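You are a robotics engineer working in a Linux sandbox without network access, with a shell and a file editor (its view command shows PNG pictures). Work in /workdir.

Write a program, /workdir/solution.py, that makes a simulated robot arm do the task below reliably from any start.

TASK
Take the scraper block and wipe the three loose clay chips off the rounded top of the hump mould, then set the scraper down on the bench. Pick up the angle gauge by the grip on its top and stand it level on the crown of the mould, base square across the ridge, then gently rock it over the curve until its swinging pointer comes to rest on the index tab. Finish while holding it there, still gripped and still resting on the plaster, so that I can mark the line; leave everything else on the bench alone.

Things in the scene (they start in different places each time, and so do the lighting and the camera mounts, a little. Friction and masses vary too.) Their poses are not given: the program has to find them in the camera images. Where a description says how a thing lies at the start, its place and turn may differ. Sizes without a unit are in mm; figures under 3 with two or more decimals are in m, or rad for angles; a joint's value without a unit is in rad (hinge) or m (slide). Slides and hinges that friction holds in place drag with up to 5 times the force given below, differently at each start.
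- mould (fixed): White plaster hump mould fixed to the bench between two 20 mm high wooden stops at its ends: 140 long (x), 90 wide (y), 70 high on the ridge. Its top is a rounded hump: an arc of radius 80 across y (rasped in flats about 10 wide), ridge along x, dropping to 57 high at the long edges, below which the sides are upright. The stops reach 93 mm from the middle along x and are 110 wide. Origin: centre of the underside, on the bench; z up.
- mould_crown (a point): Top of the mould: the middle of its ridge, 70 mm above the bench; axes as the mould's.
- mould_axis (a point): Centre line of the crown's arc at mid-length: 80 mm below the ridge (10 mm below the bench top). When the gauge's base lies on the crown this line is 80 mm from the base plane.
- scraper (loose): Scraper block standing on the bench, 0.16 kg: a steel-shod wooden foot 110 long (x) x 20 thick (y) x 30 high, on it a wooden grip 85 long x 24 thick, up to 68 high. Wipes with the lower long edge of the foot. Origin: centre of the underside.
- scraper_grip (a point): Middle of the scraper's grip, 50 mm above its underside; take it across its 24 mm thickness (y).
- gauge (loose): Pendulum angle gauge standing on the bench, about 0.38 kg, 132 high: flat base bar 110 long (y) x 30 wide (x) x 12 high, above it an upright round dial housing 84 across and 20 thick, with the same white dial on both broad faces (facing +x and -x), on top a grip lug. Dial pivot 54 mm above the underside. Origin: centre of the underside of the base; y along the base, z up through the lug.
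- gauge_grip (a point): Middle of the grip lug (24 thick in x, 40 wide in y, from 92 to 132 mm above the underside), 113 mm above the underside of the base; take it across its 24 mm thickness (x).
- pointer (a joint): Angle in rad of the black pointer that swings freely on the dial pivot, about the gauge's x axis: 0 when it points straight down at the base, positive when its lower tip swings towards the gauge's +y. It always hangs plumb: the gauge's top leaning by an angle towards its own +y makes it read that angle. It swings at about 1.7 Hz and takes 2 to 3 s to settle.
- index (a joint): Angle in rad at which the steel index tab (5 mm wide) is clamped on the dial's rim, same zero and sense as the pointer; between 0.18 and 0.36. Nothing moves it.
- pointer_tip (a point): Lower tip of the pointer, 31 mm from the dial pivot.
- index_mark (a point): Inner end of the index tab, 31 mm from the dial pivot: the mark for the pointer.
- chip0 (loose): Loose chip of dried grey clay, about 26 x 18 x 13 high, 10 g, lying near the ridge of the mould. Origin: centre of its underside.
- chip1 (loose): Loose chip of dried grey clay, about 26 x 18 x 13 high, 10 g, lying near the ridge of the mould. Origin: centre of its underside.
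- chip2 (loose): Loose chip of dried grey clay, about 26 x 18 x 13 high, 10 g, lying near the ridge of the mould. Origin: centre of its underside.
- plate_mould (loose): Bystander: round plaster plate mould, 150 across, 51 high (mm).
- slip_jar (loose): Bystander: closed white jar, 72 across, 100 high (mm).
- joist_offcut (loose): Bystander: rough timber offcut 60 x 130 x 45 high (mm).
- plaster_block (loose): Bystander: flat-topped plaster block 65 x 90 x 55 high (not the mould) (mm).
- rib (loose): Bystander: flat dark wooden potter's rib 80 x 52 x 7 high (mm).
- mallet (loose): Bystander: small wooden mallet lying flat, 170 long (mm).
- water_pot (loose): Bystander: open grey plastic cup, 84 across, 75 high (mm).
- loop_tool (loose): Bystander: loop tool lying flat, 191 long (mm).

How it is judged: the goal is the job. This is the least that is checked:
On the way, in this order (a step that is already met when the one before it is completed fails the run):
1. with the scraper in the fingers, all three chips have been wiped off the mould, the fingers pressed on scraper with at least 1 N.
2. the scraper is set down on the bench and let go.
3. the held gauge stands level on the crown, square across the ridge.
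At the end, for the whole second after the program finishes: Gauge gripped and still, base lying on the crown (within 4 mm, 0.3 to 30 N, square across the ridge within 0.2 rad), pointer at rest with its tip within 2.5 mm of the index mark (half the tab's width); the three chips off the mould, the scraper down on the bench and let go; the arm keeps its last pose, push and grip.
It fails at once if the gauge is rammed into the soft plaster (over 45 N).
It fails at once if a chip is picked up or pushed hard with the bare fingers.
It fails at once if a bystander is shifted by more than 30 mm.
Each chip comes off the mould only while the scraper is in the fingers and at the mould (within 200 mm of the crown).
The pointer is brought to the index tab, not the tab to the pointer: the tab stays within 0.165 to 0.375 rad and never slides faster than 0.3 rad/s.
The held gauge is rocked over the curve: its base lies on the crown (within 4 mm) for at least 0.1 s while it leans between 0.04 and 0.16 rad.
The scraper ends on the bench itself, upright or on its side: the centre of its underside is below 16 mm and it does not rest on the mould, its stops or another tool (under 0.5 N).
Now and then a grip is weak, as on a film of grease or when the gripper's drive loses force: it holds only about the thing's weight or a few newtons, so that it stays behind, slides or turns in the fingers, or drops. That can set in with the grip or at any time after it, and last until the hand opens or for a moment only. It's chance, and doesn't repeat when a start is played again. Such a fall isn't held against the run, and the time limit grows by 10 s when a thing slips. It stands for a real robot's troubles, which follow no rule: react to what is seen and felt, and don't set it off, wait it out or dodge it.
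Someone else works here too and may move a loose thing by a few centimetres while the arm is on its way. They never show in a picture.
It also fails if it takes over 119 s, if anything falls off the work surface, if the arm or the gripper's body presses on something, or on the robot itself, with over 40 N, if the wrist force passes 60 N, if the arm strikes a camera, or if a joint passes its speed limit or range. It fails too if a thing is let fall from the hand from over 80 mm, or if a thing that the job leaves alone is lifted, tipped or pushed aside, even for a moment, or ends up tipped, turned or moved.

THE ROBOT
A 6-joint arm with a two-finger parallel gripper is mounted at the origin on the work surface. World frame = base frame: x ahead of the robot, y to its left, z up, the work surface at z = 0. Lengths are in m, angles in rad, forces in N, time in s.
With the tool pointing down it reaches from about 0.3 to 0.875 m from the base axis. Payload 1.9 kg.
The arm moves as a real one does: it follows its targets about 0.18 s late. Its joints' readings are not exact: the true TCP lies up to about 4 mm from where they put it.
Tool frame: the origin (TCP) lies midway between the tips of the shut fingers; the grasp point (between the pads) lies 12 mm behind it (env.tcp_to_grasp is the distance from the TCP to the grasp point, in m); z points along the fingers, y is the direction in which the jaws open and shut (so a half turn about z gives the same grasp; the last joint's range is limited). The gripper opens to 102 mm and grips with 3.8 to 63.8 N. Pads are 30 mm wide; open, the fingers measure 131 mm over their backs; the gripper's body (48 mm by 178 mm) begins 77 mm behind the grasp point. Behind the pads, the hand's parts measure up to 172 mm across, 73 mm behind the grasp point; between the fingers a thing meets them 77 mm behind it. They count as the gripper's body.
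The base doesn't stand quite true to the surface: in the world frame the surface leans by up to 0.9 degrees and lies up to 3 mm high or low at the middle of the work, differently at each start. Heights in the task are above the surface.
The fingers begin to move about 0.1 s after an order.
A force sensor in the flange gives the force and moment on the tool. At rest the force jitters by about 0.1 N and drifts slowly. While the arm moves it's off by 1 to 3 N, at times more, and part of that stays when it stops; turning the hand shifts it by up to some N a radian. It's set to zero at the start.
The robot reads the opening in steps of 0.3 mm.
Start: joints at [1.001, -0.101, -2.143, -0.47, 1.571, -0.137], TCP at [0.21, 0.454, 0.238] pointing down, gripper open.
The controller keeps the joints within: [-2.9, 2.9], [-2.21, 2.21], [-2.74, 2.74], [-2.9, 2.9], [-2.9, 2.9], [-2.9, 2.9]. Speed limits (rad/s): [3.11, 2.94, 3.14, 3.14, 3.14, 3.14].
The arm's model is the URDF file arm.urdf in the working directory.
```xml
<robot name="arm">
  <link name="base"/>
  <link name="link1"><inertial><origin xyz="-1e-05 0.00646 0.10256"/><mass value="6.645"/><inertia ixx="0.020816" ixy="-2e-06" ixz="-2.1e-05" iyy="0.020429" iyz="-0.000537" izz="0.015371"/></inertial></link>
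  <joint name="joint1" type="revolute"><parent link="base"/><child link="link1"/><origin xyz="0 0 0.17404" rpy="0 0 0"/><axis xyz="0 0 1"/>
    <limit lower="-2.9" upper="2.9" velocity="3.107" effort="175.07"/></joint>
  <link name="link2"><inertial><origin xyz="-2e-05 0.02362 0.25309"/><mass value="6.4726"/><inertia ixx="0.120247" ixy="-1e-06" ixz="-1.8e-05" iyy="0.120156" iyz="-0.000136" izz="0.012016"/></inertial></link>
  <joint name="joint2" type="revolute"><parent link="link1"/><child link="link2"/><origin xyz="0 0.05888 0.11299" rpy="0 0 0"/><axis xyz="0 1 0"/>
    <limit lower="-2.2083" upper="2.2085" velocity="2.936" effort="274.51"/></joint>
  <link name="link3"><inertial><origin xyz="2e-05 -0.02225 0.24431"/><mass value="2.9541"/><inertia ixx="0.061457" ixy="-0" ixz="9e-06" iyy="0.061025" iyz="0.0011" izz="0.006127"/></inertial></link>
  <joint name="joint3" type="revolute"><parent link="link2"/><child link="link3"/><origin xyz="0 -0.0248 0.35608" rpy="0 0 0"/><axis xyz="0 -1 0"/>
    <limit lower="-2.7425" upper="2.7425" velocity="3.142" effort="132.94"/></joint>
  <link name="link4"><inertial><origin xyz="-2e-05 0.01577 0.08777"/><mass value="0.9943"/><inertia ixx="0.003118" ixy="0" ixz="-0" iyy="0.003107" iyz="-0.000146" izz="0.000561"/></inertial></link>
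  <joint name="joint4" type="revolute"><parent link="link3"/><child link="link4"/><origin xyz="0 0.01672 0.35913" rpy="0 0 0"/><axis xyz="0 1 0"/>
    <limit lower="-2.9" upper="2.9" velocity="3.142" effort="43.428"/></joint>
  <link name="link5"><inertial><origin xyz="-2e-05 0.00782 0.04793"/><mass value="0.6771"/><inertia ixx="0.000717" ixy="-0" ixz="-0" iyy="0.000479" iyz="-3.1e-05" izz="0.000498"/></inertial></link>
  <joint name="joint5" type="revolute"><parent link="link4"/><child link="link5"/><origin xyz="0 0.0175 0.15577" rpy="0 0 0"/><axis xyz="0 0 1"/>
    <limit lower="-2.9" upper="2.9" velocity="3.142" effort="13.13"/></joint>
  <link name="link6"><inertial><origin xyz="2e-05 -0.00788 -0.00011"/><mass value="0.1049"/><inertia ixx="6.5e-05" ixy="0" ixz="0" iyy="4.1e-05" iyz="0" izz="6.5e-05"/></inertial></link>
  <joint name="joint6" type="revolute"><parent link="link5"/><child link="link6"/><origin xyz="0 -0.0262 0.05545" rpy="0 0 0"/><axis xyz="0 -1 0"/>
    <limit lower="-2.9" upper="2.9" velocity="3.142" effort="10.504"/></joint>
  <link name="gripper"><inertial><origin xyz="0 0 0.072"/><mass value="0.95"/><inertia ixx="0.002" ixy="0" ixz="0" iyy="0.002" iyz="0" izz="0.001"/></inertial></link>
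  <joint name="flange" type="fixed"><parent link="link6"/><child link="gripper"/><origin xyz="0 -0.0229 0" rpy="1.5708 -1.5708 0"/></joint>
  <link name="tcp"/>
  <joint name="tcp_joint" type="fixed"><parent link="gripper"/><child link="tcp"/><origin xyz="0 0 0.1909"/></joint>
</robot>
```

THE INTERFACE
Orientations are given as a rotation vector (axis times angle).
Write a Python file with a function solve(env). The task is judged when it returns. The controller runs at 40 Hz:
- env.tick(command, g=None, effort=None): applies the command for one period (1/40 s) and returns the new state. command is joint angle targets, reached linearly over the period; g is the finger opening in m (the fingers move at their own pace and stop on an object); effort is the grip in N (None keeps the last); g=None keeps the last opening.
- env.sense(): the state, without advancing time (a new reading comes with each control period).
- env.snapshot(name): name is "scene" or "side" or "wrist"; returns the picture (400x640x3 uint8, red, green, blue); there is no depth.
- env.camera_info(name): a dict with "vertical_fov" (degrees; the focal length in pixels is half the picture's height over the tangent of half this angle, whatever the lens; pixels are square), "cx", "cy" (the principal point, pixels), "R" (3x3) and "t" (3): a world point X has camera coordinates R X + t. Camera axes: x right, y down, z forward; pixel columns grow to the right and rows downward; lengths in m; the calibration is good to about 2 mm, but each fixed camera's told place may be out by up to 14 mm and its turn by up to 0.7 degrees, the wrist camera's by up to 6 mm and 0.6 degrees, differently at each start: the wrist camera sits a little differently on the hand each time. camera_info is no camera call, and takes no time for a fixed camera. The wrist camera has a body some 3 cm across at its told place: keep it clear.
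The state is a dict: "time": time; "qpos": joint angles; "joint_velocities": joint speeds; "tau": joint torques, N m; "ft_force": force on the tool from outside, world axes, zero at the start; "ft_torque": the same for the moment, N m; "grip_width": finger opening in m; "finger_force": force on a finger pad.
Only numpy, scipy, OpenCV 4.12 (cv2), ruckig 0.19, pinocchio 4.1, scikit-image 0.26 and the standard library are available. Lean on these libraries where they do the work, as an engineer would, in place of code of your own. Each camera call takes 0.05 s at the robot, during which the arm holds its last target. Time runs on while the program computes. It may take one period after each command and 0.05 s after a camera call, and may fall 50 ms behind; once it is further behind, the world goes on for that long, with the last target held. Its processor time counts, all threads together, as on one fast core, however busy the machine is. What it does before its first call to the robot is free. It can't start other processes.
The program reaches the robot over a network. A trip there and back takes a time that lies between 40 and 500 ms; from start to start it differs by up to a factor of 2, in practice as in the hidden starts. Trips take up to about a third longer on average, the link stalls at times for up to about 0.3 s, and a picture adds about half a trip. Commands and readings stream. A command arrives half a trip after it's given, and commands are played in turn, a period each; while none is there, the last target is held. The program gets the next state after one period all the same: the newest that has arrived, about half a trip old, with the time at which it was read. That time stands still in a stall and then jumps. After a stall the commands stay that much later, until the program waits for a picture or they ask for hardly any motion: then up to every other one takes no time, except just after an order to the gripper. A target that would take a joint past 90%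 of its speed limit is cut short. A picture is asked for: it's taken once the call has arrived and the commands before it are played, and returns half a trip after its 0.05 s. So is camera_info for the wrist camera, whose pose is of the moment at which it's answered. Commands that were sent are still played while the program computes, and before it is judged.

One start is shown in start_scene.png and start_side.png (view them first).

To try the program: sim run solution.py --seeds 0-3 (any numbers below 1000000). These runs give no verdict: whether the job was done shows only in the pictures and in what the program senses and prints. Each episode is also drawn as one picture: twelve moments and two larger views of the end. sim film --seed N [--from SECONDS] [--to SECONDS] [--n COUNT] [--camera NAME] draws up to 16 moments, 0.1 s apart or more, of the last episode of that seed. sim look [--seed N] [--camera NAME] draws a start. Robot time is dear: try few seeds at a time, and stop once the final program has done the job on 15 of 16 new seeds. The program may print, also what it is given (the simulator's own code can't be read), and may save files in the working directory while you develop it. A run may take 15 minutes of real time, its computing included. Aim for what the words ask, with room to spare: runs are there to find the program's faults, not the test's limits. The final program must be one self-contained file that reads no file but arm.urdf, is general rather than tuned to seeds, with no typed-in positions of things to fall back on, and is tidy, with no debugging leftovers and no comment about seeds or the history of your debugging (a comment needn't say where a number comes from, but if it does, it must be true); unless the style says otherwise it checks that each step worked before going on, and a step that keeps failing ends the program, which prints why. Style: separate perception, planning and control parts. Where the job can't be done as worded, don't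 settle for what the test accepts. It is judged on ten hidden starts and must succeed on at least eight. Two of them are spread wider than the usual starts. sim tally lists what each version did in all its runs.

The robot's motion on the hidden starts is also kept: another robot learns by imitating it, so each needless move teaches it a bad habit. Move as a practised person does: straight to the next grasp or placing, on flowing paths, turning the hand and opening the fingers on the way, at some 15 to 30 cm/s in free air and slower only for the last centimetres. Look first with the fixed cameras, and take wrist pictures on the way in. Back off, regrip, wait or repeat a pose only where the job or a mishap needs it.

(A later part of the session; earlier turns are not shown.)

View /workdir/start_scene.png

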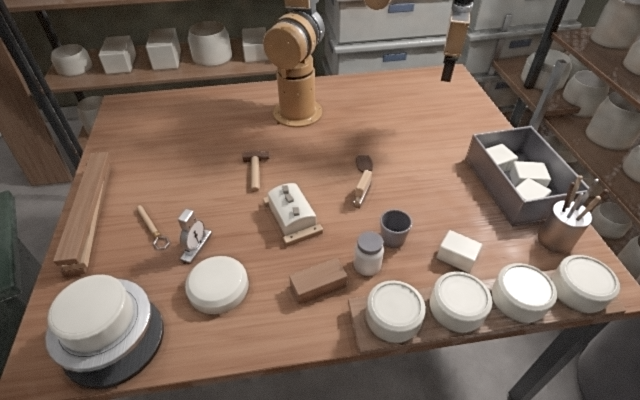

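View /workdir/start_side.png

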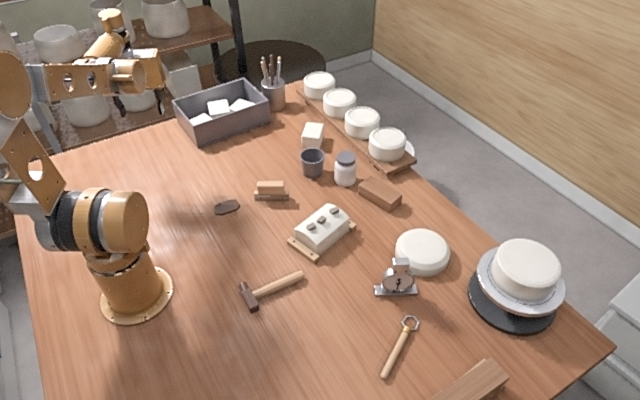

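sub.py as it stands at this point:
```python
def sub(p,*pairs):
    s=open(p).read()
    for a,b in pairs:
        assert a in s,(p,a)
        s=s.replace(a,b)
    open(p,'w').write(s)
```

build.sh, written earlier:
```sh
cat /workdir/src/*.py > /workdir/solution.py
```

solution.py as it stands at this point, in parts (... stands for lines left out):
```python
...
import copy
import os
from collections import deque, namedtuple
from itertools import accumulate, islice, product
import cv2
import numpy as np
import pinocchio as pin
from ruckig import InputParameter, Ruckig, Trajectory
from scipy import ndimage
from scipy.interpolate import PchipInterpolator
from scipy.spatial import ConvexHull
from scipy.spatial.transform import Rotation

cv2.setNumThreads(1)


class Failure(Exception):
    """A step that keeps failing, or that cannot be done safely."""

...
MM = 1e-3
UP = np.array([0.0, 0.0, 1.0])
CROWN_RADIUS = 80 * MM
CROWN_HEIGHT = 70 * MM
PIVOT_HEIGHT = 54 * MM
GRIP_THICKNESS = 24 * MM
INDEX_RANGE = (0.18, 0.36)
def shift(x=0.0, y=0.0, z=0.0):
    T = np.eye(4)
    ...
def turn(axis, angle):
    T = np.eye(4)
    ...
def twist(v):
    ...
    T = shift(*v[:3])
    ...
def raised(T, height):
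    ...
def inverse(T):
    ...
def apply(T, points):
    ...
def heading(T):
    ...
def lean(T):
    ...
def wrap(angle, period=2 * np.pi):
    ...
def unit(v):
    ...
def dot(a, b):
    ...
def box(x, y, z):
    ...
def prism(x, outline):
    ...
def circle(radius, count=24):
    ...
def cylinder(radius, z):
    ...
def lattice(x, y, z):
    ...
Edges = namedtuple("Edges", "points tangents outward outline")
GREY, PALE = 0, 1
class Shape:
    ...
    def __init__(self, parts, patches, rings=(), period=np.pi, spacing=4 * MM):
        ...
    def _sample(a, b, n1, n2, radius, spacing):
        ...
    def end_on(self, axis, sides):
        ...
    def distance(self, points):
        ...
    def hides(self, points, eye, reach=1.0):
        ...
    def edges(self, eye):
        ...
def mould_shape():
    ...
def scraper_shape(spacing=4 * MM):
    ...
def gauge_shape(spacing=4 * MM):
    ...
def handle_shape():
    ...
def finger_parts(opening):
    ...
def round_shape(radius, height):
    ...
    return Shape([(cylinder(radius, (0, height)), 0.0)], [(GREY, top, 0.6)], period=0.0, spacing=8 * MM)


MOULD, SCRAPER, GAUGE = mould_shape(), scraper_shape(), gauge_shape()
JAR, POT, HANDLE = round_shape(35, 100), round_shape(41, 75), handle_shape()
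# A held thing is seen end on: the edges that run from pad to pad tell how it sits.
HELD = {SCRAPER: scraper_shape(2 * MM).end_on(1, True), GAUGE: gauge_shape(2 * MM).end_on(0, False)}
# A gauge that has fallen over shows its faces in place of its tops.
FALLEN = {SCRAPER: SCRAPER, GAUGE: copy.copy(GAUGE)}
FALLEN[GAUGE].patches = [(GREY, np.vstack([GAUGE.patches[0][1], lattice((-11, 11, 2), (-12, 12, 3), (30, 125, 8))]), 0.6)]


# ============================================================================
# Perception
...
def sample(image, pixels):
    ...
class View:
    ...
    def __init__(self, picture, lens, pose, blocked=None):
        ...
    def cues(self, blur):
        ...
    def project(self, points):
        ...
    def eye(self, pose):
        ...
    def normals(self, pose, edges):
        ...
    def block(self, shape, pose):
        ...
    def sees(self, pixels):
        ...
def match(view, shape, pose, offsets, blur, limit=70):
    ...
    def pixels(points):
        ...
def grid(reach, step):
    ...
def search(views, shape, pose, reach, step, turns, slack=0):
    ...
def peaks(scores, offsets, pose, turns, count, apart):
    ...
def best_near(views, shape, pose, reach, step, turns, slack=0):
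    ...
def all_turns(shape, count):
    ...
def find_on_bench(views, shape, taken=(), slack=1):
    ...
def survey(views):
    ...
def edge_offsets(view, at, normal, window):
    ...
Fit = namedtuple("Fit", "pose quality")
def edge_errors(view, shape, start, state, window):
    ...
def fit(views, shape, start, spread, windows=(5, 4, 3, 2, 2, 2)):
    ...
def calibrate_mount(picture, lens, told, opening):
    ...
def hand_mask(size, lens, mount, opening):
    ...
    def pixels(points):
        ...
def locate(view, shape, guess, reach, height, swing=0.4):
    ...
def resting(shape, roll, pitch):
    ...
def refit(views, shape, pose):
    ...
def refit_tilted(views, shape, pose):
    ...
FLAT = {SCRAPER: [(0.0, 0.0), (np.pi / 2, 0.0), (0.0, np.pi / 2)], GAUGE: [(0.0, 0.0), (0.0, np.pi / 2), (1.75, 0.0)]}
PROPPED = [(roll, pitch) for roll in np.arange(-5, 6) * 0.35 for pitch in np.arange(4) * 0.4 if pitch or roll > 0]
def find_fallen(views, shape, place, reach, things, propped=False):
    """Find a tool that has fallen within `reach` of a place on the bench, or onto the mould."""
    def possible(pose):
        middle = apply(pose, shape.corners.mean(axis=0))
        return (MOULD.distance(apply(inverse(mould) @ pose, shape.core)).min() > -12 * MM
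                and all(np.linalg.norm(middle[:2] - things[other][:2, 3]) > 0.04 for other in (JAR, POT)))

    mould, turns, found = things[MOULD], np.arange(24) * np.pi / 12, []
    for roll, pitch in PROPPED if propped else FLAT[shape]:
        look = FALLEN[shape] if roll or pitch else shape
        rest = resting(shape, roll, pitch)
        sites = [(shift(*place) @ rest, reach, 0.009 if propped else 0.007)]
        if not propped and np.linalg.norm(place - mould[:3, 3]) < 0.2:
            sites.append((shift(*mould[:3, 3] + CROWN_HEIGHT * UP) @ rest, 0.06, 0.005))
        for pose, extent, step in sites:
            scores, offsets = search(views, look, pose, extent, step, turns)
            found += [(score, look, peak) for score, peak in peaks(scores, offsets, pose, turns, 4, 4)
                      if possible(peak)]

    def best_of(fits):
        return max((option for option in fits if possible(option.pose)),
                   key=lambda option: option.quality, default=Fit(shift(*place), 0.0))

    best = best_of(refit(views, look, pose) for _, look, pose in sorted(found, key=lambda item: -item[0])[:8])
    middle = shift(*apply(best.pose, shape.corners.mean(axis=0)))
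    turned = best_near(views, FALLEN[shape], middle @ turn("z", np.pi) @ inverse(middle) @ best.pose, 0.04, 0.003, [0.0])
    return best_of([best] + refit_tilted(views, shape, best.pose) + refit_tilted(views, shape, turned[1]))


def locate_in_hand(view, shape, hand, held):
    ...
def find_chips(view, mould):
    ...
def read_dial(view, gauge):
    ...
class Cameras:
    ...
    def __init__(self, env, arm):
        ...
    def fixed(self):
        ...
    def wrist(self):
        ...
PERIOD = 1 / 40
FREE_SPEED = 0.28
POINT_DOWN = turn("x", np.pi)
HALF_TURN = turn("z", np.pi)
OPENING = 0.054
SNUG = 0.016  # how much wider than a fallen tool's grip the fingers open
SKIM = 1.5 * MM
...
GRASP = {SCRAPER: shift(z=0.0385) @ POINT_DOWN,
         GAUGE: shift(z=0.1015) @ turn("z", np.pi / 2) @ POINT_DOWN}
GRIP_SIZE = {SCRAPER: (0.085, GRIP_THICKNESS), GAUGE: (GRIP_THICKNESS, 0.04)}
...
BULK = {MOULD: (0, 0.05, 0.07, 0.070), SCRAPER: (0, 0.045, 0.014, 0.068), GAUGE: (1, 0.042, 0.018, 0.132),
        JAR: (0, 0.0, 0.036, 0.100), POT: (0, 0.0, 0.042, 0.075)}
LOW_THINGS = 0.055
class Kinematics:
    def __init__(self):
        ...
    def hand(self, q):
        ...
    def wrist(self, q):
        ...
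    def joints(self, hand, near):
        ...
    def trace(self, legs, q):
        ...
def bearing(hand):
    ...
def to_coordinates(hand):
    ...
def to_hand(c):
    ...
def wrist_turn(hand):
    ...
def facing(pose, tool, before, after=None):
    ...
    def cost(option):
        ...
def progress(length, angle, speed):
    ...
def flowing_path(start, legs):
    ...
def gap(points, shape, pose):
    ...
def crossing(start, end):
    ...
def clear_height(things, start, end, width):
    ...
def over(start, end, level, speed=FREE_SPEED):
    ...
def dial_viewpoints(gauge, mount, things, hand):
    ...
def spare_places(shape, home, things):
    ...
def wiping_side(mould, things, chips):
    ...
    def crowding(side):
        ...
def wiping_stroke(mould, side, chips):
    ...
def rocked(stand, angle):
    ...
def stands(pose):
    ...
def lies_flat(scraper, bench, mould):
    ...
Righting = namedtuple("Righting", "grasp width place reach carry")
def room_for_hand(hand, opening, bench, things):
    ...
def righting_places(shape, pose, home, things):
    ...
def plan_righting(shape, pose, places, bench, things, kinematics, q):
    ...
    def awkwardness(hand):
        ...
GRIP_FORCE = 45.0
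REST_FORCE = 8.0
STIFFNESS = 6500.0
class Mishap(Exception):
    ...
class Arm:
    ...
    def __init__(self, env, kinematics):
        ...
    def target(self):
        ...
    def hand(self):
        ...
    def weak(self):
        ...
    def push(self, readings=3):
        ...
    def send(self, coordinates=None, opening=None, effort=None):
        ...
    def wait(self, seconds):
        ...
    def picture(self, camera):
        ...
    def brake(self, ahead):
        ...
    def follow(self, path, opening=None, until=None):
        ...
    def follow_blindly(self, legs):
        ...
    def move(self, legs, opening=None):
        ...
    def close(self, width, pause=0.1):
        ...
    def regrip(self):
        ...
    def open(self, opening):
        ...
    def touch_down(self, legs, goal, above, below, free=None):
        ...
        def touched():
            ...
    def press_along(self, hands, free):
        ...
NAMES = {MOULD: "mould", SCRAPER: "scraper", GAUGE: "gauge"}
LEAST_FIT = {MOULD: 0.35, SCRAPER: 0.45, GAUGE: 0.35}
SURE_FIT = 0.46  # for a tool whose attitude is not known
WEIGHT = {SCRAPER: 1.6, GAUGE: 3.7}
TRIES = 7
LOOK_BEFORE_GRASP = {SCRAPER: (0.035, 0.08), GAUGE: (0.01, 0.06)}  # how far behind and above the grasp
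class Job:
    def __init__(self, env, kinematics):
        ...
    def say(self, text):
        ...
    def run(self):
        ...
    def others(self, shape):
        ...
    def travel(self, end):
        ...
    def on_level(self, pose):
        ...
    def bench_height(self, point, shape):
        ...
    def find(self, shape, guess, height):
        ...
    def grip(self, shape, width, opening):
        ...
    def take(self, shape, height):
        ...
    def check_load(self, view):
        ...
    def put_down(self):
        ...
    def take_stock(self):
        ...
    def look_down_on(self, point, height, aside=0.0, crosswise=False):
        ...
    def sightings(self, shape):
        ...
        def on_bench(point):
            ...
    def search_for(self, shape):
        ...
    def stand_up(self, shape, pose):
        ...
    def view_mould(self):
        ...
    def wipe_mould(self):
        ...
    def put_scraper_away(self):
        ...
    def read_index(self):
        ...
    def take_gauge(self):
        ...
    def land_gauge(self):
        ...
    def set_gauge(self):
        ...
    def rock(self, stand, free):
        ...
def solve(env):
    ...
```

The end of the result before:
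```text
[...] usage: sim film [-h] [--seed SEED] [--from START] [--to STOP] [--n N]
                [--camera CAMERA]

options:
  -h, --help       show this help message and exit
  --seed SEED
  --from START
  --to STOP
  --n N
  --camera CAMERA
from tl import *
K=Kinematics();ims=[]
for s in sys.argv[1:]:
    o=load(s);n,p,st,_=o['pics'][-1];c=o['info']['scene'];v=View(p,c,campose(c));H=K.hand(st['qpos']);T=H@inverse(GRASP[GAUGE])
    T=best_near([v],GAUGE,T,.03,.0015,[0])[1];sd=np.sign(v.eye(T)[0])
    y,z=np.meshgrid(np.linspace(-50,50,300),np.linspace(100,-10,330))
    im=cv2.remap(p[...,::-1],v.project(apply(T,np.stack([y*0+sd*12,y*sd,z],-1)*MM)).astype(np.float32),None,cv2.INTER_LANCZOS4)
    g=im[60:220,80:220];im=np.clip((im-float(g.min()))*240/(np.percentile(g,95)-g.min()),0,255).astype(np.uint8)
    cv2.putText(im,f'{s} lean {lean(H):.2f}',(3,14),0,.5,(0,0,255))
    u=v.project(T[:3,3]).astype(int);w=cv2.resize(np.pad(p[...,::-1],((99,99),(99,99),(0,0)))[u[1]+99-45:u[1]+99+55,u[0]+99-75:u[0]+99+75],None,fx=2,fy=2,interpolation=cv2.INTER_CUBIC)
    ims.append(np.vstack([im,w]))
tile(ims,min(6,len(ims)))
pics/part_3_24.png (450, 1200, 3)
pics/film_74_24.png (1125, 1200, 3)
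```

```bash
cd /workdir && cp -r src src_dbg && sed -i '/self.say(f"DBG/d' src/5task.py && sh build.sh && awk 'length>120{print FILENAME":"FNR": "$0}' src/*.py; python - <<'EOF'
import re,ast
s=open('solution.py').read();t=ast.parse(s)
names=set()
for n in ast.walk(t):
    if isinstance(n,(ast.FunctionDef,ast.ClassDef)):names.add(n.name)
    if isinstance(n,ast.Name) and isinstance(n.ctx,ast.Store):names.add(n.id)
    if isinstance(n,ast.Attribute) and isinstance(n.ctx,ast.Store):names.add(n.attr)
    if isinstance(n,ast.alias):names.add(n.asname or n.name)
print([n for n in names if len(re.findall(r'\b'+n+r'\b',s))<2])
for f in ast.walk(t):
    if isinstance(f,ast.FunctionDef):
        st={n.id for n in ast.walk(f) if isinstance(n,ast.Name) and isinstance(n.ctx,ast.Store)}|{a.arg for a in f.args.args};ld={n.id for n in ast.walk(f) if isinstance(n,ast.Name) and isinstance(n.ctx,ast.Load)}
        if st-ld-{'_','self'}:print(f.name,st-ld)
EOF
cat src/5task.py; sed -n 50,130p src/4ctrl.py
```

```text
src/1geom.py:231: FALLEN[GAUGE].patches = [(GREY, np.vstack([GAUGE.patches[0][1], lattice((-11, 11, 2), (-12, 12, 3), (30, 125, 8))]), 0.6)]
src/2perc.py:331:     turned = best_near(views, FALLEN[shape], middle @ turn("z", np.pi) @ inverse(middle) @ best.pose, 0.04, 0.003, [0.0])
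src/3plan.py:249:     body = apply(hand, np.vstack([lattice((-24, 24, 2), (-89, 89, 9), (-180, -87, 4)), lattice((50, 90, 2), -17, -165)]))
['max_velocity', 'target_position', 'max_jerk', 'max_acceleration', 'Rotation']
# ============================================================================
# Task
# ============================================================================
NAMES = {MOULD: "mould", SCRAPER: "scraper", GAUGE: "gauge"}
LEAST_FIT = {MOULD: 0.35, SCRAPER: 0.45, GAUGE: 0.35}
SURE_FIT = 0.46  # for a tool whose attitude is not known
WEIGHT = {SCRAPER: 1.6, GAUGE: 3.7}
TRIES = 7
LOOK_BEFORE_GRASP = {SCRAPER: (0.035, 0.08), GAUGE: (0.01, 0.06)}  # how far behind and above the grasp


class Job:
    def __init__(self, env, kinematics):
        self.arm = Arm(env, kinematics)
        self.cameras = Cameras(env, self.arm)
        found = survey(self.cameras.fixed())
        if found[MOULD][0][0] < 0.5:
            raise Failure("the mould is not in view")
        self.things = {shape: poses[0][1] for shape, poses in found.items()}  # where each last stood
        self.homes = {}  # free places on the bench, known by a tool having stood there
        self.astray = {}  # tools that are not where they last stood, and where to look for them
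        self.relaid = 0  # how often a fallen tool has been moved into the clear
        self.mould_seen = False
        self.load = self.held = None  # the tool last gripped, and its pose in the tool frame
        self.slipped = False  # whether the load needs gripping afresh
        self.unloaded = 0.0  # the force reading before it was gripped
        self.sag = 0.0  # how much lower than planned it may hang
        self.index = None  # from pointer to tab, positive towards the +y of the gauge's pose in self.things

    def say(self, text):
        print(f"{self.arm.state['time']:5.1f} s  {text}")

    def run(self):
        for step in (self.wipe_mould, self.put_scraper_away, self.set_gauge):
            for tries_left in reversed(range(TRIES)):
                try:
                    step()
                    break
                except Mishap as mishap:
                    self.say(f"{step.__name__}: {mishap}")
                    if not tries_left:
                        raise Failure(f"{step.__name__} keeps failing: {mishap}") from mishap
                    self.take_stock()

    # ---- getting about

    def others(self, shape):
        return {other: pose for other, pose in self.things.items() if other is not shape}

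    def travel(self, end):
        """Legs that take the hand and its load to `end`, clear of the things on the way."""
        start = self.arm.target
        if np.hypot(*(end - start)[:2, 3]) < 0.01 and abs(wrap(heading(end) - heading(start))) < 0.2:
            return [(end, FREE_SPEED)]
        if self.arm.gripping:
            level = GRASP[self.load][2, 3] + clear_height(self.others(self.load), start, end, 0.055)
        else:
            level = 0.012 + clear_height(self.things, start, end, 0.04)
        return over(start, end, level)

    def on_level(self, pose):
        """The pose, standing square on the bench as far as the bench's lean is known."""
        mould = self.things[MOULD]
        level = mould @ turn("z", heading(pose) - heading(mould))
        level[:3, 3] = pose[:3, 3]
        return level

    def bench_height(self, point, shape):
        """The bench's height at a point, from the nearer of the mould and the tool's own place."""
        known = [self.things[MOULD]] * self.mould_seen + [self.homes.get(shape, shift())]
        anchor = min(known, key=lambda pose: np.linalg.norm(pose[:2, 3] - point[:2]))
        return anchor[2, 3] - anchor[:2, 2] @ (point[:2] - anchor[:2, 3])

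    # ---- taking and putting down

    def find(self, shape, guess, height):
        view = self.cameras.wrist()
        pose, quality = locate(view, shape, guess, 0.06, height)
        if quality < LEAST_FIT[shape]:
            self.astray[shape] = guess[:3, 3]
            raise Mishap(f"the {NAMES[shape]} is not standing where it was")
        self.things[shape] = self.on_level(pose)
        if pose[2, 3] < 0.025:
            self.homes[shape] = self.things[shape]
        return view

    def grip(self, shape, width, opening):
        """Close on a tool, again if the grip comes out weak."""
        self.unloaded = self.arm.push(8)
        for _ in range(3):
            if self.arm.close(width):
                self.load, self.slipped, self.sag = shape, False, 0.0
                return
            missed = abs(self.arm.state["grip_width"] - width) > 4 * MM
            self.arm.open(opening)
            if missed:
                self.astray[shape] = self.arm.hand[:3, 3]
                break
        raise Mishap(f"no firm grip on the {NAMES[shape]}")

    def take(self, shape, height):
        """Look at a standing tool from just above, then grasp it. Its level is known to `height`."""
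        arm, grasp = self.arm, GRASP[shape]
        back, rise = LOOK_BEFORE_GRASP[shape]
        above = raised(self.things[shape] @ grasp @ shift(x=-back), rise)
        nearby = np.linalg.norm((above - arm.target)[:2, 3]) < 0.16 and arm.target[2, 3] > above[2, 3] - 0.025
        arm.move([(above, FREE_SPEED)] if nearby else self.travel(above), OPENING)
        self.find(shape, self.things[shape], height)
        hand = self.things[shape] @ grasp
        arm.move([(raised(hand, 0.045), 0.15), (hand, 0.1)])
        self.grip(shape, GRIP_THICKNESS, OPENING)
        self.held = shift(z=arm.hand[2, 3] - hand[2, 3]) @ inverse(grasp)

    def check_load(self, view):
        """The load's pose in the hand, and how far it has slid along the fingers and turned."""
        if not self.arm.gripping:
            raise Mishap("the load slipped out of the fingers")
        held = locate_in_hand(view, self.load, self.arm.hand, self.held).pose
        change = shift(z=0.012) @ held @ inverse(self.held) @ shift(z=-0.012)
        return held, max(0.0, change[2, 3]), abs(np.arcsin(change[0, 2]))

    def put_down(self):
        """Stand the load back where it came from, or beside that if something now lies there."""
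        arm, shape = self.arm, self.load
        above = 0.03 if self.slipped or arm.weak else 0.005 + self.sag
        free = self.unloaded - WEIGHT[shape]
        for place in spare_places(shape, self.homes[shape], self.things):
            goal = place @ inverse(self.held)
            touch, _ = arm.touch_down(self.travel(raised(goal, above + 0.02)), goal, above, 0.006, free)
            if touch is None:  # a weak grip yields before a touch is felt
                touch = arm.target
            if touch[2, 3] < goal[2, 3] + above + 0.002:
                arm.send(to_coordinates(touch))
                arm.open(OPENING)
                self.things[shape] = place
                return
        raise Mishap(f"no free place for the {NAMES[shape]}")

    # ---- mishaps

    def take_stock(self):
        """A tool that is still held will be gripped afresh. One that left the fingers
        on the lift still stands in its place; otherwise it fell."""
        self.slipped = True
        hand, self.arm.lost_at = self.arm.lost_at, None
        if hand is not None:
            away = hand[:3, 3] - (self.things[self.load] @ GRASP[self.load])[:3, 3]
            if np.hypot(*away[:2]) > 0.015 or lean(hand) > 0.1:
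                self.astray[self.load] = hand[:3, 3]

    def look_down_on(self, point, height, aside=0.0, crosswise=False):
        """A wrist view of a point; `crosswise` turns the long side of the picture by a quarter."""
        start, spin = self.arm.target, np.clip(wrist_turn(self.arm.target), -1.6, 1.6)
        yaw = bearing(shift(*point)) + spin - crosswise * np.copysign(np.pi / 2, spin)
        hand = to_hand([point[0], point[1], height, yaw, 0.0, 0.0]) @ shift(x=-0.02)
        hand = min((hand @ shift(y=side * aside) for side in (-1, 1)), key=lambda h: abs(np.hypot(*h[:2, 3]) - 0.55))
        radius = np.hypot(*hand[:2, 3])
        hand[:2, 3] *= np.clip(radius, 0.38, 0.76) / radius
        level = 0.012 + clear_height(self.things, start, hand, 0.06)
        self.arm.move(over(start, hand, max(level, min(height, start[2, 3] + 0.06))), 0.1)
        return self.cameras.wrist()

    def sightings(self, shape):
        """Likely poses of a tool that has gone astray, and the views they come from; quick searches first."""
        def on_bench(point):
            return np.r_[point[:2], self.bench_height(point, shape)]

        place, things = on_bench(self.astray[shape]), self.things
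        near = self.look_down_on(place, 0.27)
        if not self.mould_seen and np.linalg.norm(place - things[MOULD][:3, 3]) < 0.2:
            pose, quality = locate(near, MOULD, things[MOULD], 0.04, 0.007, 0.2)
            if quality > 0.6:
                things[MOULD] = pose
        yield find_fallen([near], shape, place, 0.18, things), near
        far = self.look_down_on(place, 0.4, aside=0.1, crosswise=True)
        likeliest = find_fallen([far], shape, place, 0.26, things)
        yield likeliest, far
        yield find_fallen([near, far], shape, place, 0.12, things, propped=True), far
        middle = on_bench(apply(likeliest.pose, shape.corners.mean(axis=0)))
        if np.linalg.norm(middle - place) > 0.08:
            yield find_fallen([near, far], shape, middle, 0.06, things, propped=True), far
        taken = [(pose, 0.04) for pose in self.others(shape).values()] + [(shift(*place), 0.1)]
        for _, pose in find_on_bench(self.cameras.fixed(), shape, taken)[:2]:
            view = self.look_down_on(pose[:3, 3], 0.27)
            yield find_fallen([view], shape, on_bench(pose[:3, 3]), 0.08, things), view

    def search_for(self, shape):
        """Find a tool that has gone astray, however it lies, and confirm that from close by."""
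        for (pose, quality), earlier in self.sightings(shape):
            if quality < SURE_FIT - 0.03:
                continue
            corners = apply(pose, shape.corners)
            view = self.look_down_on(corners.mean(axis=0), max(0.15, corners[:, 2].max() + 0.06), aside=0.05)
            pose, quality = max(refit_tilted([earlier, view], shape, pose), key=lambda found: found.quality)
            if quality > SURE_FIT:
                self.astray[shape] = apply(pose, shape.corners.mean(axis=0))
                for other in (JAR, POT):
                    score, place = best_near([view], other, self.things[other], 0.03, 0.002, [0.0])
                    if score > 0.7:
                        self.things[other] = place
                return pose
        raise Failure(f"the {NAMES[shape]} cannot be found")

    def stand_up(self, shape, pose):
        """See to it that a tool found at `pose` stands, ready for the usual grasp.
        One that is hemmed in is first laid in a free place."""
        arm, others = self.arm, self.others(shape)
        if stands(pose):
            self.things[shape] = self.on_level(pose)
            del self.astray[shape]
            return
        standing, laid = righting_places(shape, pose, self.homes.get(shape, self.things[shape]), others)
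        bench = self.bench_height(pose[:3, 3], shape)
        pose = raised(pose, max(0.0, bench - MM - apply(pose, shape.corners)[:, 2].min()))
        for places in [standing] + [laid] * (self.relaid < 2):
            plan = plan_righting(shape, pose, places, bench, others, arm.kinematics, arm.q)
            if plan:
                break
        else:
            raise Failure(f"the {NAMES[shape]} has fallen where the hand cannot take it")
        self.say(f"taking up the fallen {NAMES[shape]}")
        opening = plan.width + SNUG
        arm.move(plan.reach, opening)
        self.grip(shape, plan.width, opening)
        self.held = inverse(plan.grasp)
        arm.move(plan.carry)
        arm.wait(0.5)
        touch, _ = arm.touch_down([], plan.place @ plan.grasp, 0.016, 0.012)
        if touch is not None:
            arm.send(to_coordinates(touch))
        arm.open(opening)
        self.astray[shape] = apply(plan.place, shape.corners.mean(axis=0))
        back = arm.target @ shift(z=-0.06)
        arm.move([(back, 0.15), (raised(back, max(0.0, 0.17 - back[2, 3])), FREE_SPEED)])
        if places is laid:
            self.relaid += 1
            raise Mishap(f"the {NAMES[shape]} is in the clear but not yet standing")
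        self.things[shape] = plan.place
        del self.astray[shape]

    # ---- the scraper

    def view_mould(self):
        """With the scraper in hand: check the grip, locate the mould and find the chips on it."""
        view = self.cameras.wrist()
        held, self.sag, turned = self.check_load(view)
        self.slipped = self.arm.weak or self.sag > 0.013 or turned > 0.09
        view.block(SCRAPER, self.arm.hand @ held)
        known = self.things[MOULD]
        reach, height = (0.0, 0.002) if self.mould_seen else (0.04, 0.007)
        pose, quality = locate(view, MOULD, known, reach, height, 0.2)
        if quality < LEAST_FIT[MOULD]:
            raise Mishap("the mould cannot be made out")
        if self.mould_seen:
            change = inverse(known) @ pose
            pose = known @ twist(np.r_[change[:3, 3], pin.log3(change[:3, :3])] / 2)
        else:  # the fixed cameras misplace the other things much as they did the mould
            for other in (JAR, POT, GAUGE):
                self.things[other] = shift(*(pose - known)[:2, 3]) @ self.things[other]
        self.things[MOULD], self.mould_seen = pose, True
        return find_chips(view, pose)

    def wipe_mould(self):
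        arm, grasp = self.arm, GRASP[SCRAPER]
        if arm.gripping:
            self.put_down()
        if not arm.gripping:
            if SCRAPER in self.astray:
                self.stand_up(SCRAPER, self.search_for(SCRAPER))
            self.things[SCRAPER] = facing(self.things[SCRAPER], grasp, arm.target, self.things[MOULD] @ grasp)
            self.take(SCRAPER, 0.012)

        self.things[MOULD] = facing(self.things[MOULD], grasp, arm.target)
        near_side = np.sign(apply(inverse(self.things[MOULD]), self.homes[SCRAPER][:3, 3])[1])
        viewpoint = self.things[MOULD] @ shift(-0.02, 0.08 * near_side, 0.11) @ grasp
        arm.move(self.travel(viewpoint))
        chips = self.view_mould()
        for _ in range(3):
            if self.slipped:
                raise Mishap("the scraper has shifted in the fingers")
            mould, things = self.things[MOULD], {**self.things, SCRAPER: self.homes[SCRAPER]}
            stroke = [pose @ grasp for pose in wiping_stroke(mould, wiping_side(mould, things, chips), chips)]
            above = raised(stroke[0], (mould @ shift(z=0.1) @ grasp)[2, 3] - stroke[0][2, 3])
            touch, _ = arm.touch_down([(above, FREE_SPEED)], stroke[0], 0.008 + self.sag, 0.012)
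            if touch is None:
                raise Mishap("the scraper does not meet the mould")
            stroke = [raised(hand, touch[2, 3] - stroke[0][2, 3] + SKIM) for hand in stroke]
            arm.move([(stroke, 0.08), (raised(stroke[-1], 0.04), 0.2), (viewpoint, FREE_SPEED)])
            chips = self.view_mould()
            if not len(chips):
                self.say("the mould is clear")
                return
        raise Mishap("chips are still on the mould")

    def put_scraper_away(self):
        if not self.arm.gripping:
            self.astray.setdefault(SCRAPER, self.things[SCRAPER][:3, 3])
            pose = self.search_for(SCRAPER)
            if lies_flat(pose, self.bench_height(pose[:3, 3], SCRAPER), self.things[MOULD]):
                self.things[SCRAPER] = pose
            else:
                self.stand_up(SCRAPER, pose)
                if stands(pose):
                    self.things[SCRAPER] = facing(self.things[SCRAPER], GRASP[SCRAPER], self.arm.target)
                    self.take(SCRAPER, 0.006)
        if self.arm.gripping:
            self.put_down()
        self.say("the scraper is on the bench")

    # ---- the gauge

    def read_index(self):
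        tried = set()
        for face, viewpoint in dial_viewpoints(self.things[GAUGE], self.cameras.mount, self.things, self.arm.target):
            legs = self.travel(viewpoint)
            if face in tried or self.arm.kinematics.trace(legs, self.arm.q) is None:
                continue
            tried.add(face)
            self.arm.move(legs, OPENING)
            view = self.find(GAUGE, self.things[GAUGE], 0.012)
            angle, clearness = read_dial(view, self.things[GAUGE])
            if clearness > 0.12:
                self.index = angle
                return
        raise Mishap("the index tab cannot be made out")

    def take_gauge(self):
        """Read the index tab on the way in and grasp the gauge."""
        if GAUGE in self.astray:
            self.index = None
            self.stand_up(GAUGE, self.search_for(GAUGE))
        grasp = GRASP[GAUGE]
        if self.index is None:
            self.things[GAUGE] = facing(self.things[GAUGE], grasp, self.arm.target, self.things[MOULD] @ grasp)
            self.read_index()
        self.take(GAUGE, 0.006 if self.load is GAUGE else 0.002)

    def land_gauge(self):
        """Stand the held gauge level on the crown. Returns its pose there and the force reading in the air."""
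        arm, grasp = self.arm, GRASP[GAUGE]
        stand = facing(self.things[MOULD] @ shift(z=CROWN_HEIGHT), grasp, arm.target)
        arm.move(self.travel(raised(stand @ grasp, 0.026)))
        view = self.cameras.wrist()
        held, self.sag, turned = self.check_load(view)
        if self.sag > 0.004 or turned > 0.025:
            self.held = held
        if self.sag > 0.013 or turned > 0.12 or self.unloaded - arm.push(8) < 0.3 * WEIGHT[GAUGE]:
            raise Mishap("the gauge has slid in the fingers")

        view.block(GAUGE, arm.hand @ held)
        mould, quality = locate(view, MOULD, self.things[MOULD], 0.0, 0.002)
        if quality > LEAST_FIT[MOULD]:
            stand[:2, 3] = apply(mould, CROWN_HEIGHT * UP)[:2]
        touch, free = arm.touch_down([], stand @ inverse(self.held), 0.011, 0.009)
        if touch is None:
            self.held = inverse(arm.target) @ stand
            arm.regrip()
            raise Mishap("the grip yields as the gauge meets the crown")
        return touch @ self.held, free

    def set_gauge(self):
        arm = self.arm
        if arm.gripping:
            self.put_down()
        self.take_gauge()
        for _ in range(2):
            if self.rock(*self.land_gauge()):
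                self.say(f"the gauge rests on the crown, leaning {abs(self.index):.2f} rad; mark the line")
                return
            if not arm.gripping:
                break
            self.say("the grip gave way on the crown; gripping afresh")
            arm.regrip()
            arm.move([(arm.target @ shift(z=-0.02), 0.15)])
        raise Mishap("the gauge has shifted in the fingers")

    def rock(self, stand, free):
        """Rest level, then roll over to the index. Returns whether the gauge has kept its place
        in the fingers and rests there with a light force."""
        arm = self.arm
        shares = np.r_[np.zeros(24), (1 - np.cos(np.linspace(0, np.pi, 110))) / 2, np.ones(20)]
        hands = [rocked(stand, self.index * share) @ inverse(self.held) for share in shares]
        if not arm.press_along(hands, free) or self.check_load(self.cameras.wrist())[2] > 0.035:
            return False
        for _ in range(8):
            if not arm.press_along(hands[-8:], free):
                break
            if abs(arm.push(8) - free - REST_FORCE) < 4.5:
                return True
        return False


def solve(env):
    kinematics = Kinematics()
    try:
        Job(env, kinematics).run()
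    except Failure as failure:
        print(f"Stopped: {failure}.")
        self.pushes.append(-self.hand[:3, 2] @ self.state["ft_force"])
        if self.gripping:
            self.squeezes.append(self.state["finger_force"])
            if self.state["grip_width"] < self.gripping - 6 * MM:
                self.gripping, self.lost_at = None, self.hand
                self.squeezes.clear()

    def wait(self, seconds):
        for _ in range(round(seconds / PERIOD)):
            self.send()

    def picture(self, camera):
        picture = self.env.snapshot(camera)
        self.state = self.env.sense()
        return picture

    def brake(self, ahead):
        """Come to a smooth stop along the rest of a path."""
        for place in np.cumsum(np.linspace(0.9, 0.1, 9)):
            k = min(int(place), len(ahead) - 1)
            self.send(ahead[k] + (ahead[min(k + 1, len(ahead) - 1)] - ahead[k]) * (place - k))

    def follow(self, path, opening=None, until=None):
        """Play a path; returns whether `until` ended it. A lost load, a bump,
        or a grip that goes weak while the load is only just lifted raises a Mishap."""
        loaded, usual = self.gripping, self.push(12)
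        lifting, self.just_gripped = self.just_gripped, False
        for k, coordinates in enumerate(path):
            self.send(coordinates, opening if k == 0 else None)
            if loaded and not self.gripping:
                self.brake(path[k:])
                raise Mishap("the load slipped out of the fingers")
            if lifting and self.weak and np.hypot(*(coordinates - path[0])[:2]) < 0.03:
                self.brake(path[k:])
                raise Mishap("the grip has gone weak")
            if until and until():
                return True
            if self.push(2) - usual > 25.0:
                self.follow_blindly([(raised(self.hand, 0.01), FREE_SPEED)])
                raise Mishap("the hand bumped into something")
        return False

    def follow_blindly(self, legs):
        for coordinates in flowing_path(self.coordinates, legs):
            self.send(coordinates)

    def move(self, legs, opening=None):
        self.follow(flowing_path(self.coordinates, legs), opening)

    def close(self, width, pause=0.1):
        """Grip something `width` thick; returns whether the grip is firm."""
        self.wait(pause)
        self.send(opening=0.0, effort=GRIP_FORCE)
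        widths = deque(maxlen=4)
        for _ in range(100):
            self.send()
            widths.append(self.state["grip_width"])
            squeezing = self.state["finger_force"] > 1.0 and np.ptp(widths) < 0.4 * MM
            if len(widths) == 4 and squeezing or widths[-1] < width - 6 * MM:
                break
        firm = abs(widths[-1] - width) < 4 * MM and self.state["finger_force"] > 0.5 * GRIP_FORCE
        self.gripping, self.just_gripped = widths[-1] if firm else None, firm
        return firm

    def regrip(self):
        """Take a fresh grip on a load that rests on something, too briefly for it to topple."""
        width = self.gripping
        for pause in (0.1, 0.2, 0.3):
            self.gripping = None
            self.squeezes.clear()
            self.send(opening=width + 6 * MM)
            self.wait(pause)
            self.send(opening=0.0, effort=GRIP_FORCE)
            if self.close(width, pause=0.5):
                return
            if self.state["grip_width"] < width - 4 * MM:
                break
        self.lost_at = self.hand
        raise Mishap("no firm grip to be had")

    def open(self, opening):
```

```bash
cd /workdir && python - <<'EOF'
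from sub import sub
sub('src/0head.py',('from scipy.spatial.transform import Rotation\n',''))
sub('src/1geom.py',('''FALLEN[GAUGE].patches = [(GREY, np.vstack([GAUGE.patches[0][1], lattice((-11, 11, 2), (-12, 12, 3), (30, 125, 8))]), 0.6)]''',
'''FALLEN[GAUGE].patches = [(cue, np.vstack([tops, lattice((-11, 11, 2), (-12, 12, 3), (30, 125, 8))]), weight)
                         for cue, tops, weight in GAUGE.patches]'''),('its faces in place of its tops','its faces as well as its tops'))
sub('src/2perc.py',('''    turned = best_near(views, FALLEN[shape], middle @ turn("z", np.pi) @ inverse(middle) @ best.pose, 0.04, 0.003, [0.0])
''','''    end_for_end = middle @ turn("z", np.pi) @ inverse(middle) @ best.pose
    turned = best_near(views, FALLEN[shape], end_for_end, 0.04, 0.003, [0.0])[1]
'''),('turned[1]))','turned))'))
sub('src/3plan.py',('''    body = apply(hand, np.vstack([lattice((-24, 24, 2), (-89, 89, 9), (-180, -87, 4)), lattice((50, 90, 2), -17, -165)]))
''','''    housing, camera = lattice((-24, 24, 2), (-89, 89, 9), (-180, -87, 4)), lattice((50, 90, 2), -17, -165)
    body = apply(hand, np.vstack([housing, camera]))
'''))
sub('src/5task.py',('''        if not arm.gripping:
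            if SCRAPER in self.astray:
                self.stand_up(SCRAPER, self.search_for(SCRAPER))
            self.things[SCRAPER] = facing(self.things[SCRAPER], grasp, arm.target, self.things[MOULD] @ grasp)
            self.take(SCRAPER, 0.012)
''','''        if SCRAPER in self.astray:
            self.stand_up(SCRAPER, self.search_for(SCRAPER))
        self.things[SCRAPER] = facing(self.things[SCRAPER], grasp, arm.target, self.things[MOULD] @ grasp)
        self.take(SCRAPER, 0.012)
'''),
('''        chips = self.view_mould()
        for _ in range(3):
            if self.slipped:
                raise Mishap("the scraper has shifted in the fingers")
            mould, things = self.things[MOULD], {**self.things, SCRAPER: self.homes[SCRAPER]}
            stroke = [pose @ grasp for pose in wiping_stroke(mould, wiping_side(mould, things, chips), chips)]
            above = raised(stroke[0], (mould @ shift(z=0.1) @ grasp)[2, 3] - stroke[0][2, 3])
            touch, _ = arm.touch_down([(above, FREE_SPEED)], stroke[0], 0.008 + self.sag, 0.012)
            if touch is None:
                raise Mishap("the scraper does not meet the mould")
            stroke = [raised(hand, touch[2, 3] - stroke[0][2, 3] + SKIM) for hand in stroke]
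            arm.move([(stroke, 0.08), (raised(stroke[-1], 0.04), 0.2), (viewpoint, FREE_SPEED)])
            chips = self.view_mould()
            if not len(chips):
                self.say("the mould is clear")
                return
        raise Mishap("chips are still on the mould")
''','''        chips = self.view_mould()
        while len(chips) or not self.strokes:
            if self.strokes == STROKES:
                raise Failure(f"chips are still on the mould after {STROKES} strokes")
            if self.slipped:
                raise Mishap("the scraper has shifted in the fingers")
            self.sweep(chips, viewpoint)
            chips = self.view_mould()
        self.say("the mould is clear")

    def sweep(self, chips, end):
        """Feel for the plaster behind the chips, push them over the far edge and go on to the hand pose `end`."""
        mould, grasp = self.things[MOULD], GRASP[SCRAPER]
        side = wiping_side(mould, {**self.things, SCRAPER: self.homes[SCRAPER]}, chips)
        stroke = [pose @ grasp for pose in wiping_stroke(mould, side, chips)]
        above = raised(stroke[0], (mould @ shift(z=0.1) @ grasp)[2, 3] - stroke[0][2, 3])
        touch, _ = self.arm.touch_down([(above, FREE_SPEED)], stroke[0], 0.008 + self.sag, 0.012)
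        if touch is None:
            raise Mishap("the scraper does not meet the mould")
        stroke = [raised(hand, touch[2, 3] - stroke[0][2, 3] + SKIM) for hand in stroke]
        self.strokes += 1
        self.arm.move([(stroke, 0.08), (raised(stroke[-1], 0.04), 0.2), (end, FREE_SPEED)])
'''),
('TRIES = 7\n','TRIES, STROKES = 7, 6\n'),
('''        self.mould_seen = False
''','''        self.mould_seen = False
        self.strokes = 0
'''),
('''                self.things[shape] = place
                return
''','''                self.things[shape] = place
                self.astray.pop(shape, None)
                return
'''),
('''        self.held = inverse(plan.grasp)
''','''        self.held = inverse(plan.grasp)
        if places is standing:
            self.homes[shape] = plan.place
'''),
('self.say(f"{step.__name__}: {mishap}")','self.say(f"mishap: {mishap}")'),
('''f"{step.__name__} keeps failing: {mishap}"''','''f"the step '{step.__name__.replace('_', ' ')}' keeps failing: {mishap}"'''))
EOF
sh build.sh; awk 'length>120' solution.py; grep -n -i -E "DBG|seed|debug" solution.py; md5sum solution.py; sim run solution.py --seeds 100-103
```

```text
                        raise Failure(f"the step '{step.__name__.replace('_', ' ')}' keeps failing: {mishap}") from mishap
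b0fcff2f24bb93c2ad8811bc58da5509  solution.py
seed 100: ran (39.27 s, 3.02 s of it while the program computed)
  peaks (forces smoothed over 0.04 s; joint_speed as a share of its limit): {'wrist_N': 12.68, 'joint_speed': 0.67}
  printed:
     17.5 s  the mould is clear
     22.0 s  the scraper is on the bench
     37.8 s  the gauge rests on the crown, leaning 0.34 rad; mark the line
seed 101: ran (42.83 s, 2.83 s of it while the program computed)
  peaks (forces smoothed over 0.04 s; joint_speed as a share of its limit): {'wrist_N': 10.82, 'joint_speed': 0.61}
  printed:
     19.8 s  the mould is clear
     23.9 s  the scraper is on the bench
     41.3 s  the gauge rests on the crown, leaning 0.34 rad; mark the line
seed 102: ran (82.54 s, 7.75 s of it while the program computed)
  peaks (forces smoothed over 0.04 s; joint_speed as a share of its limit): {'wrist_N': 15.65, 'joint_speed': 0.68}; upsets: ['scraper was moved 26 mm at 6.3 s']
  printed:
     18.2 s  the mould is clear
     22.8 s  the scraper is on the bench
     39.2 s  the grip gave way on the crown; gripping afresh
     39.8 s  mishap: no firm grip to be had
     51.8 s  taking up the fallen gauge
     81.0 s  the gauge rests on the crown, leaning 0.30 rad; mark the line
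seed 103: ran (45.57 s, 3.0 s of it while the program computed)
  peaks (forces smoothed over 0.04 s; joint_speed as a share of its limit): {'wrist_N': 13.6, 'joint_speed': 0.63}; upsets: ['scraper was moved 18 mm at 6.7 s']
  printed:
     20.3 s  the mould is clear
     25.4 s  the scraper is on the bench
     44.0 s  the gauge rests on the crown, leaning 0.27 rad; mark the line
seed 100 drawn, picture: /workdir/pics/film_78_100.png
seed 101 drawn, picture: /workdir/pics/film_78_101.png
seed 102 drawn, picture: /workdir/pics/film_78_102.png
seed 103 drawn, picture: /workdir/pics/film_78_103.png
4 run
```

```bash
cd /workdir && sim film --seed 102 --from 37.0 --to 40.0 --n 16 --camera wrist; sim film --seed 102 --from 37.0 --to 40.0 --n 16 --camera scene; ls -t pics | head -2
```

```text
picture: /workdir/pics/part_4_102.png
picture: /workdir/pics/part_5_102.png
part_5_102.png
part_4_102.png
```

View /workdir/pics/part_4_102.png

View /workdir/pics/part_5_102.png

View /workdir/pics/film_78_102.png

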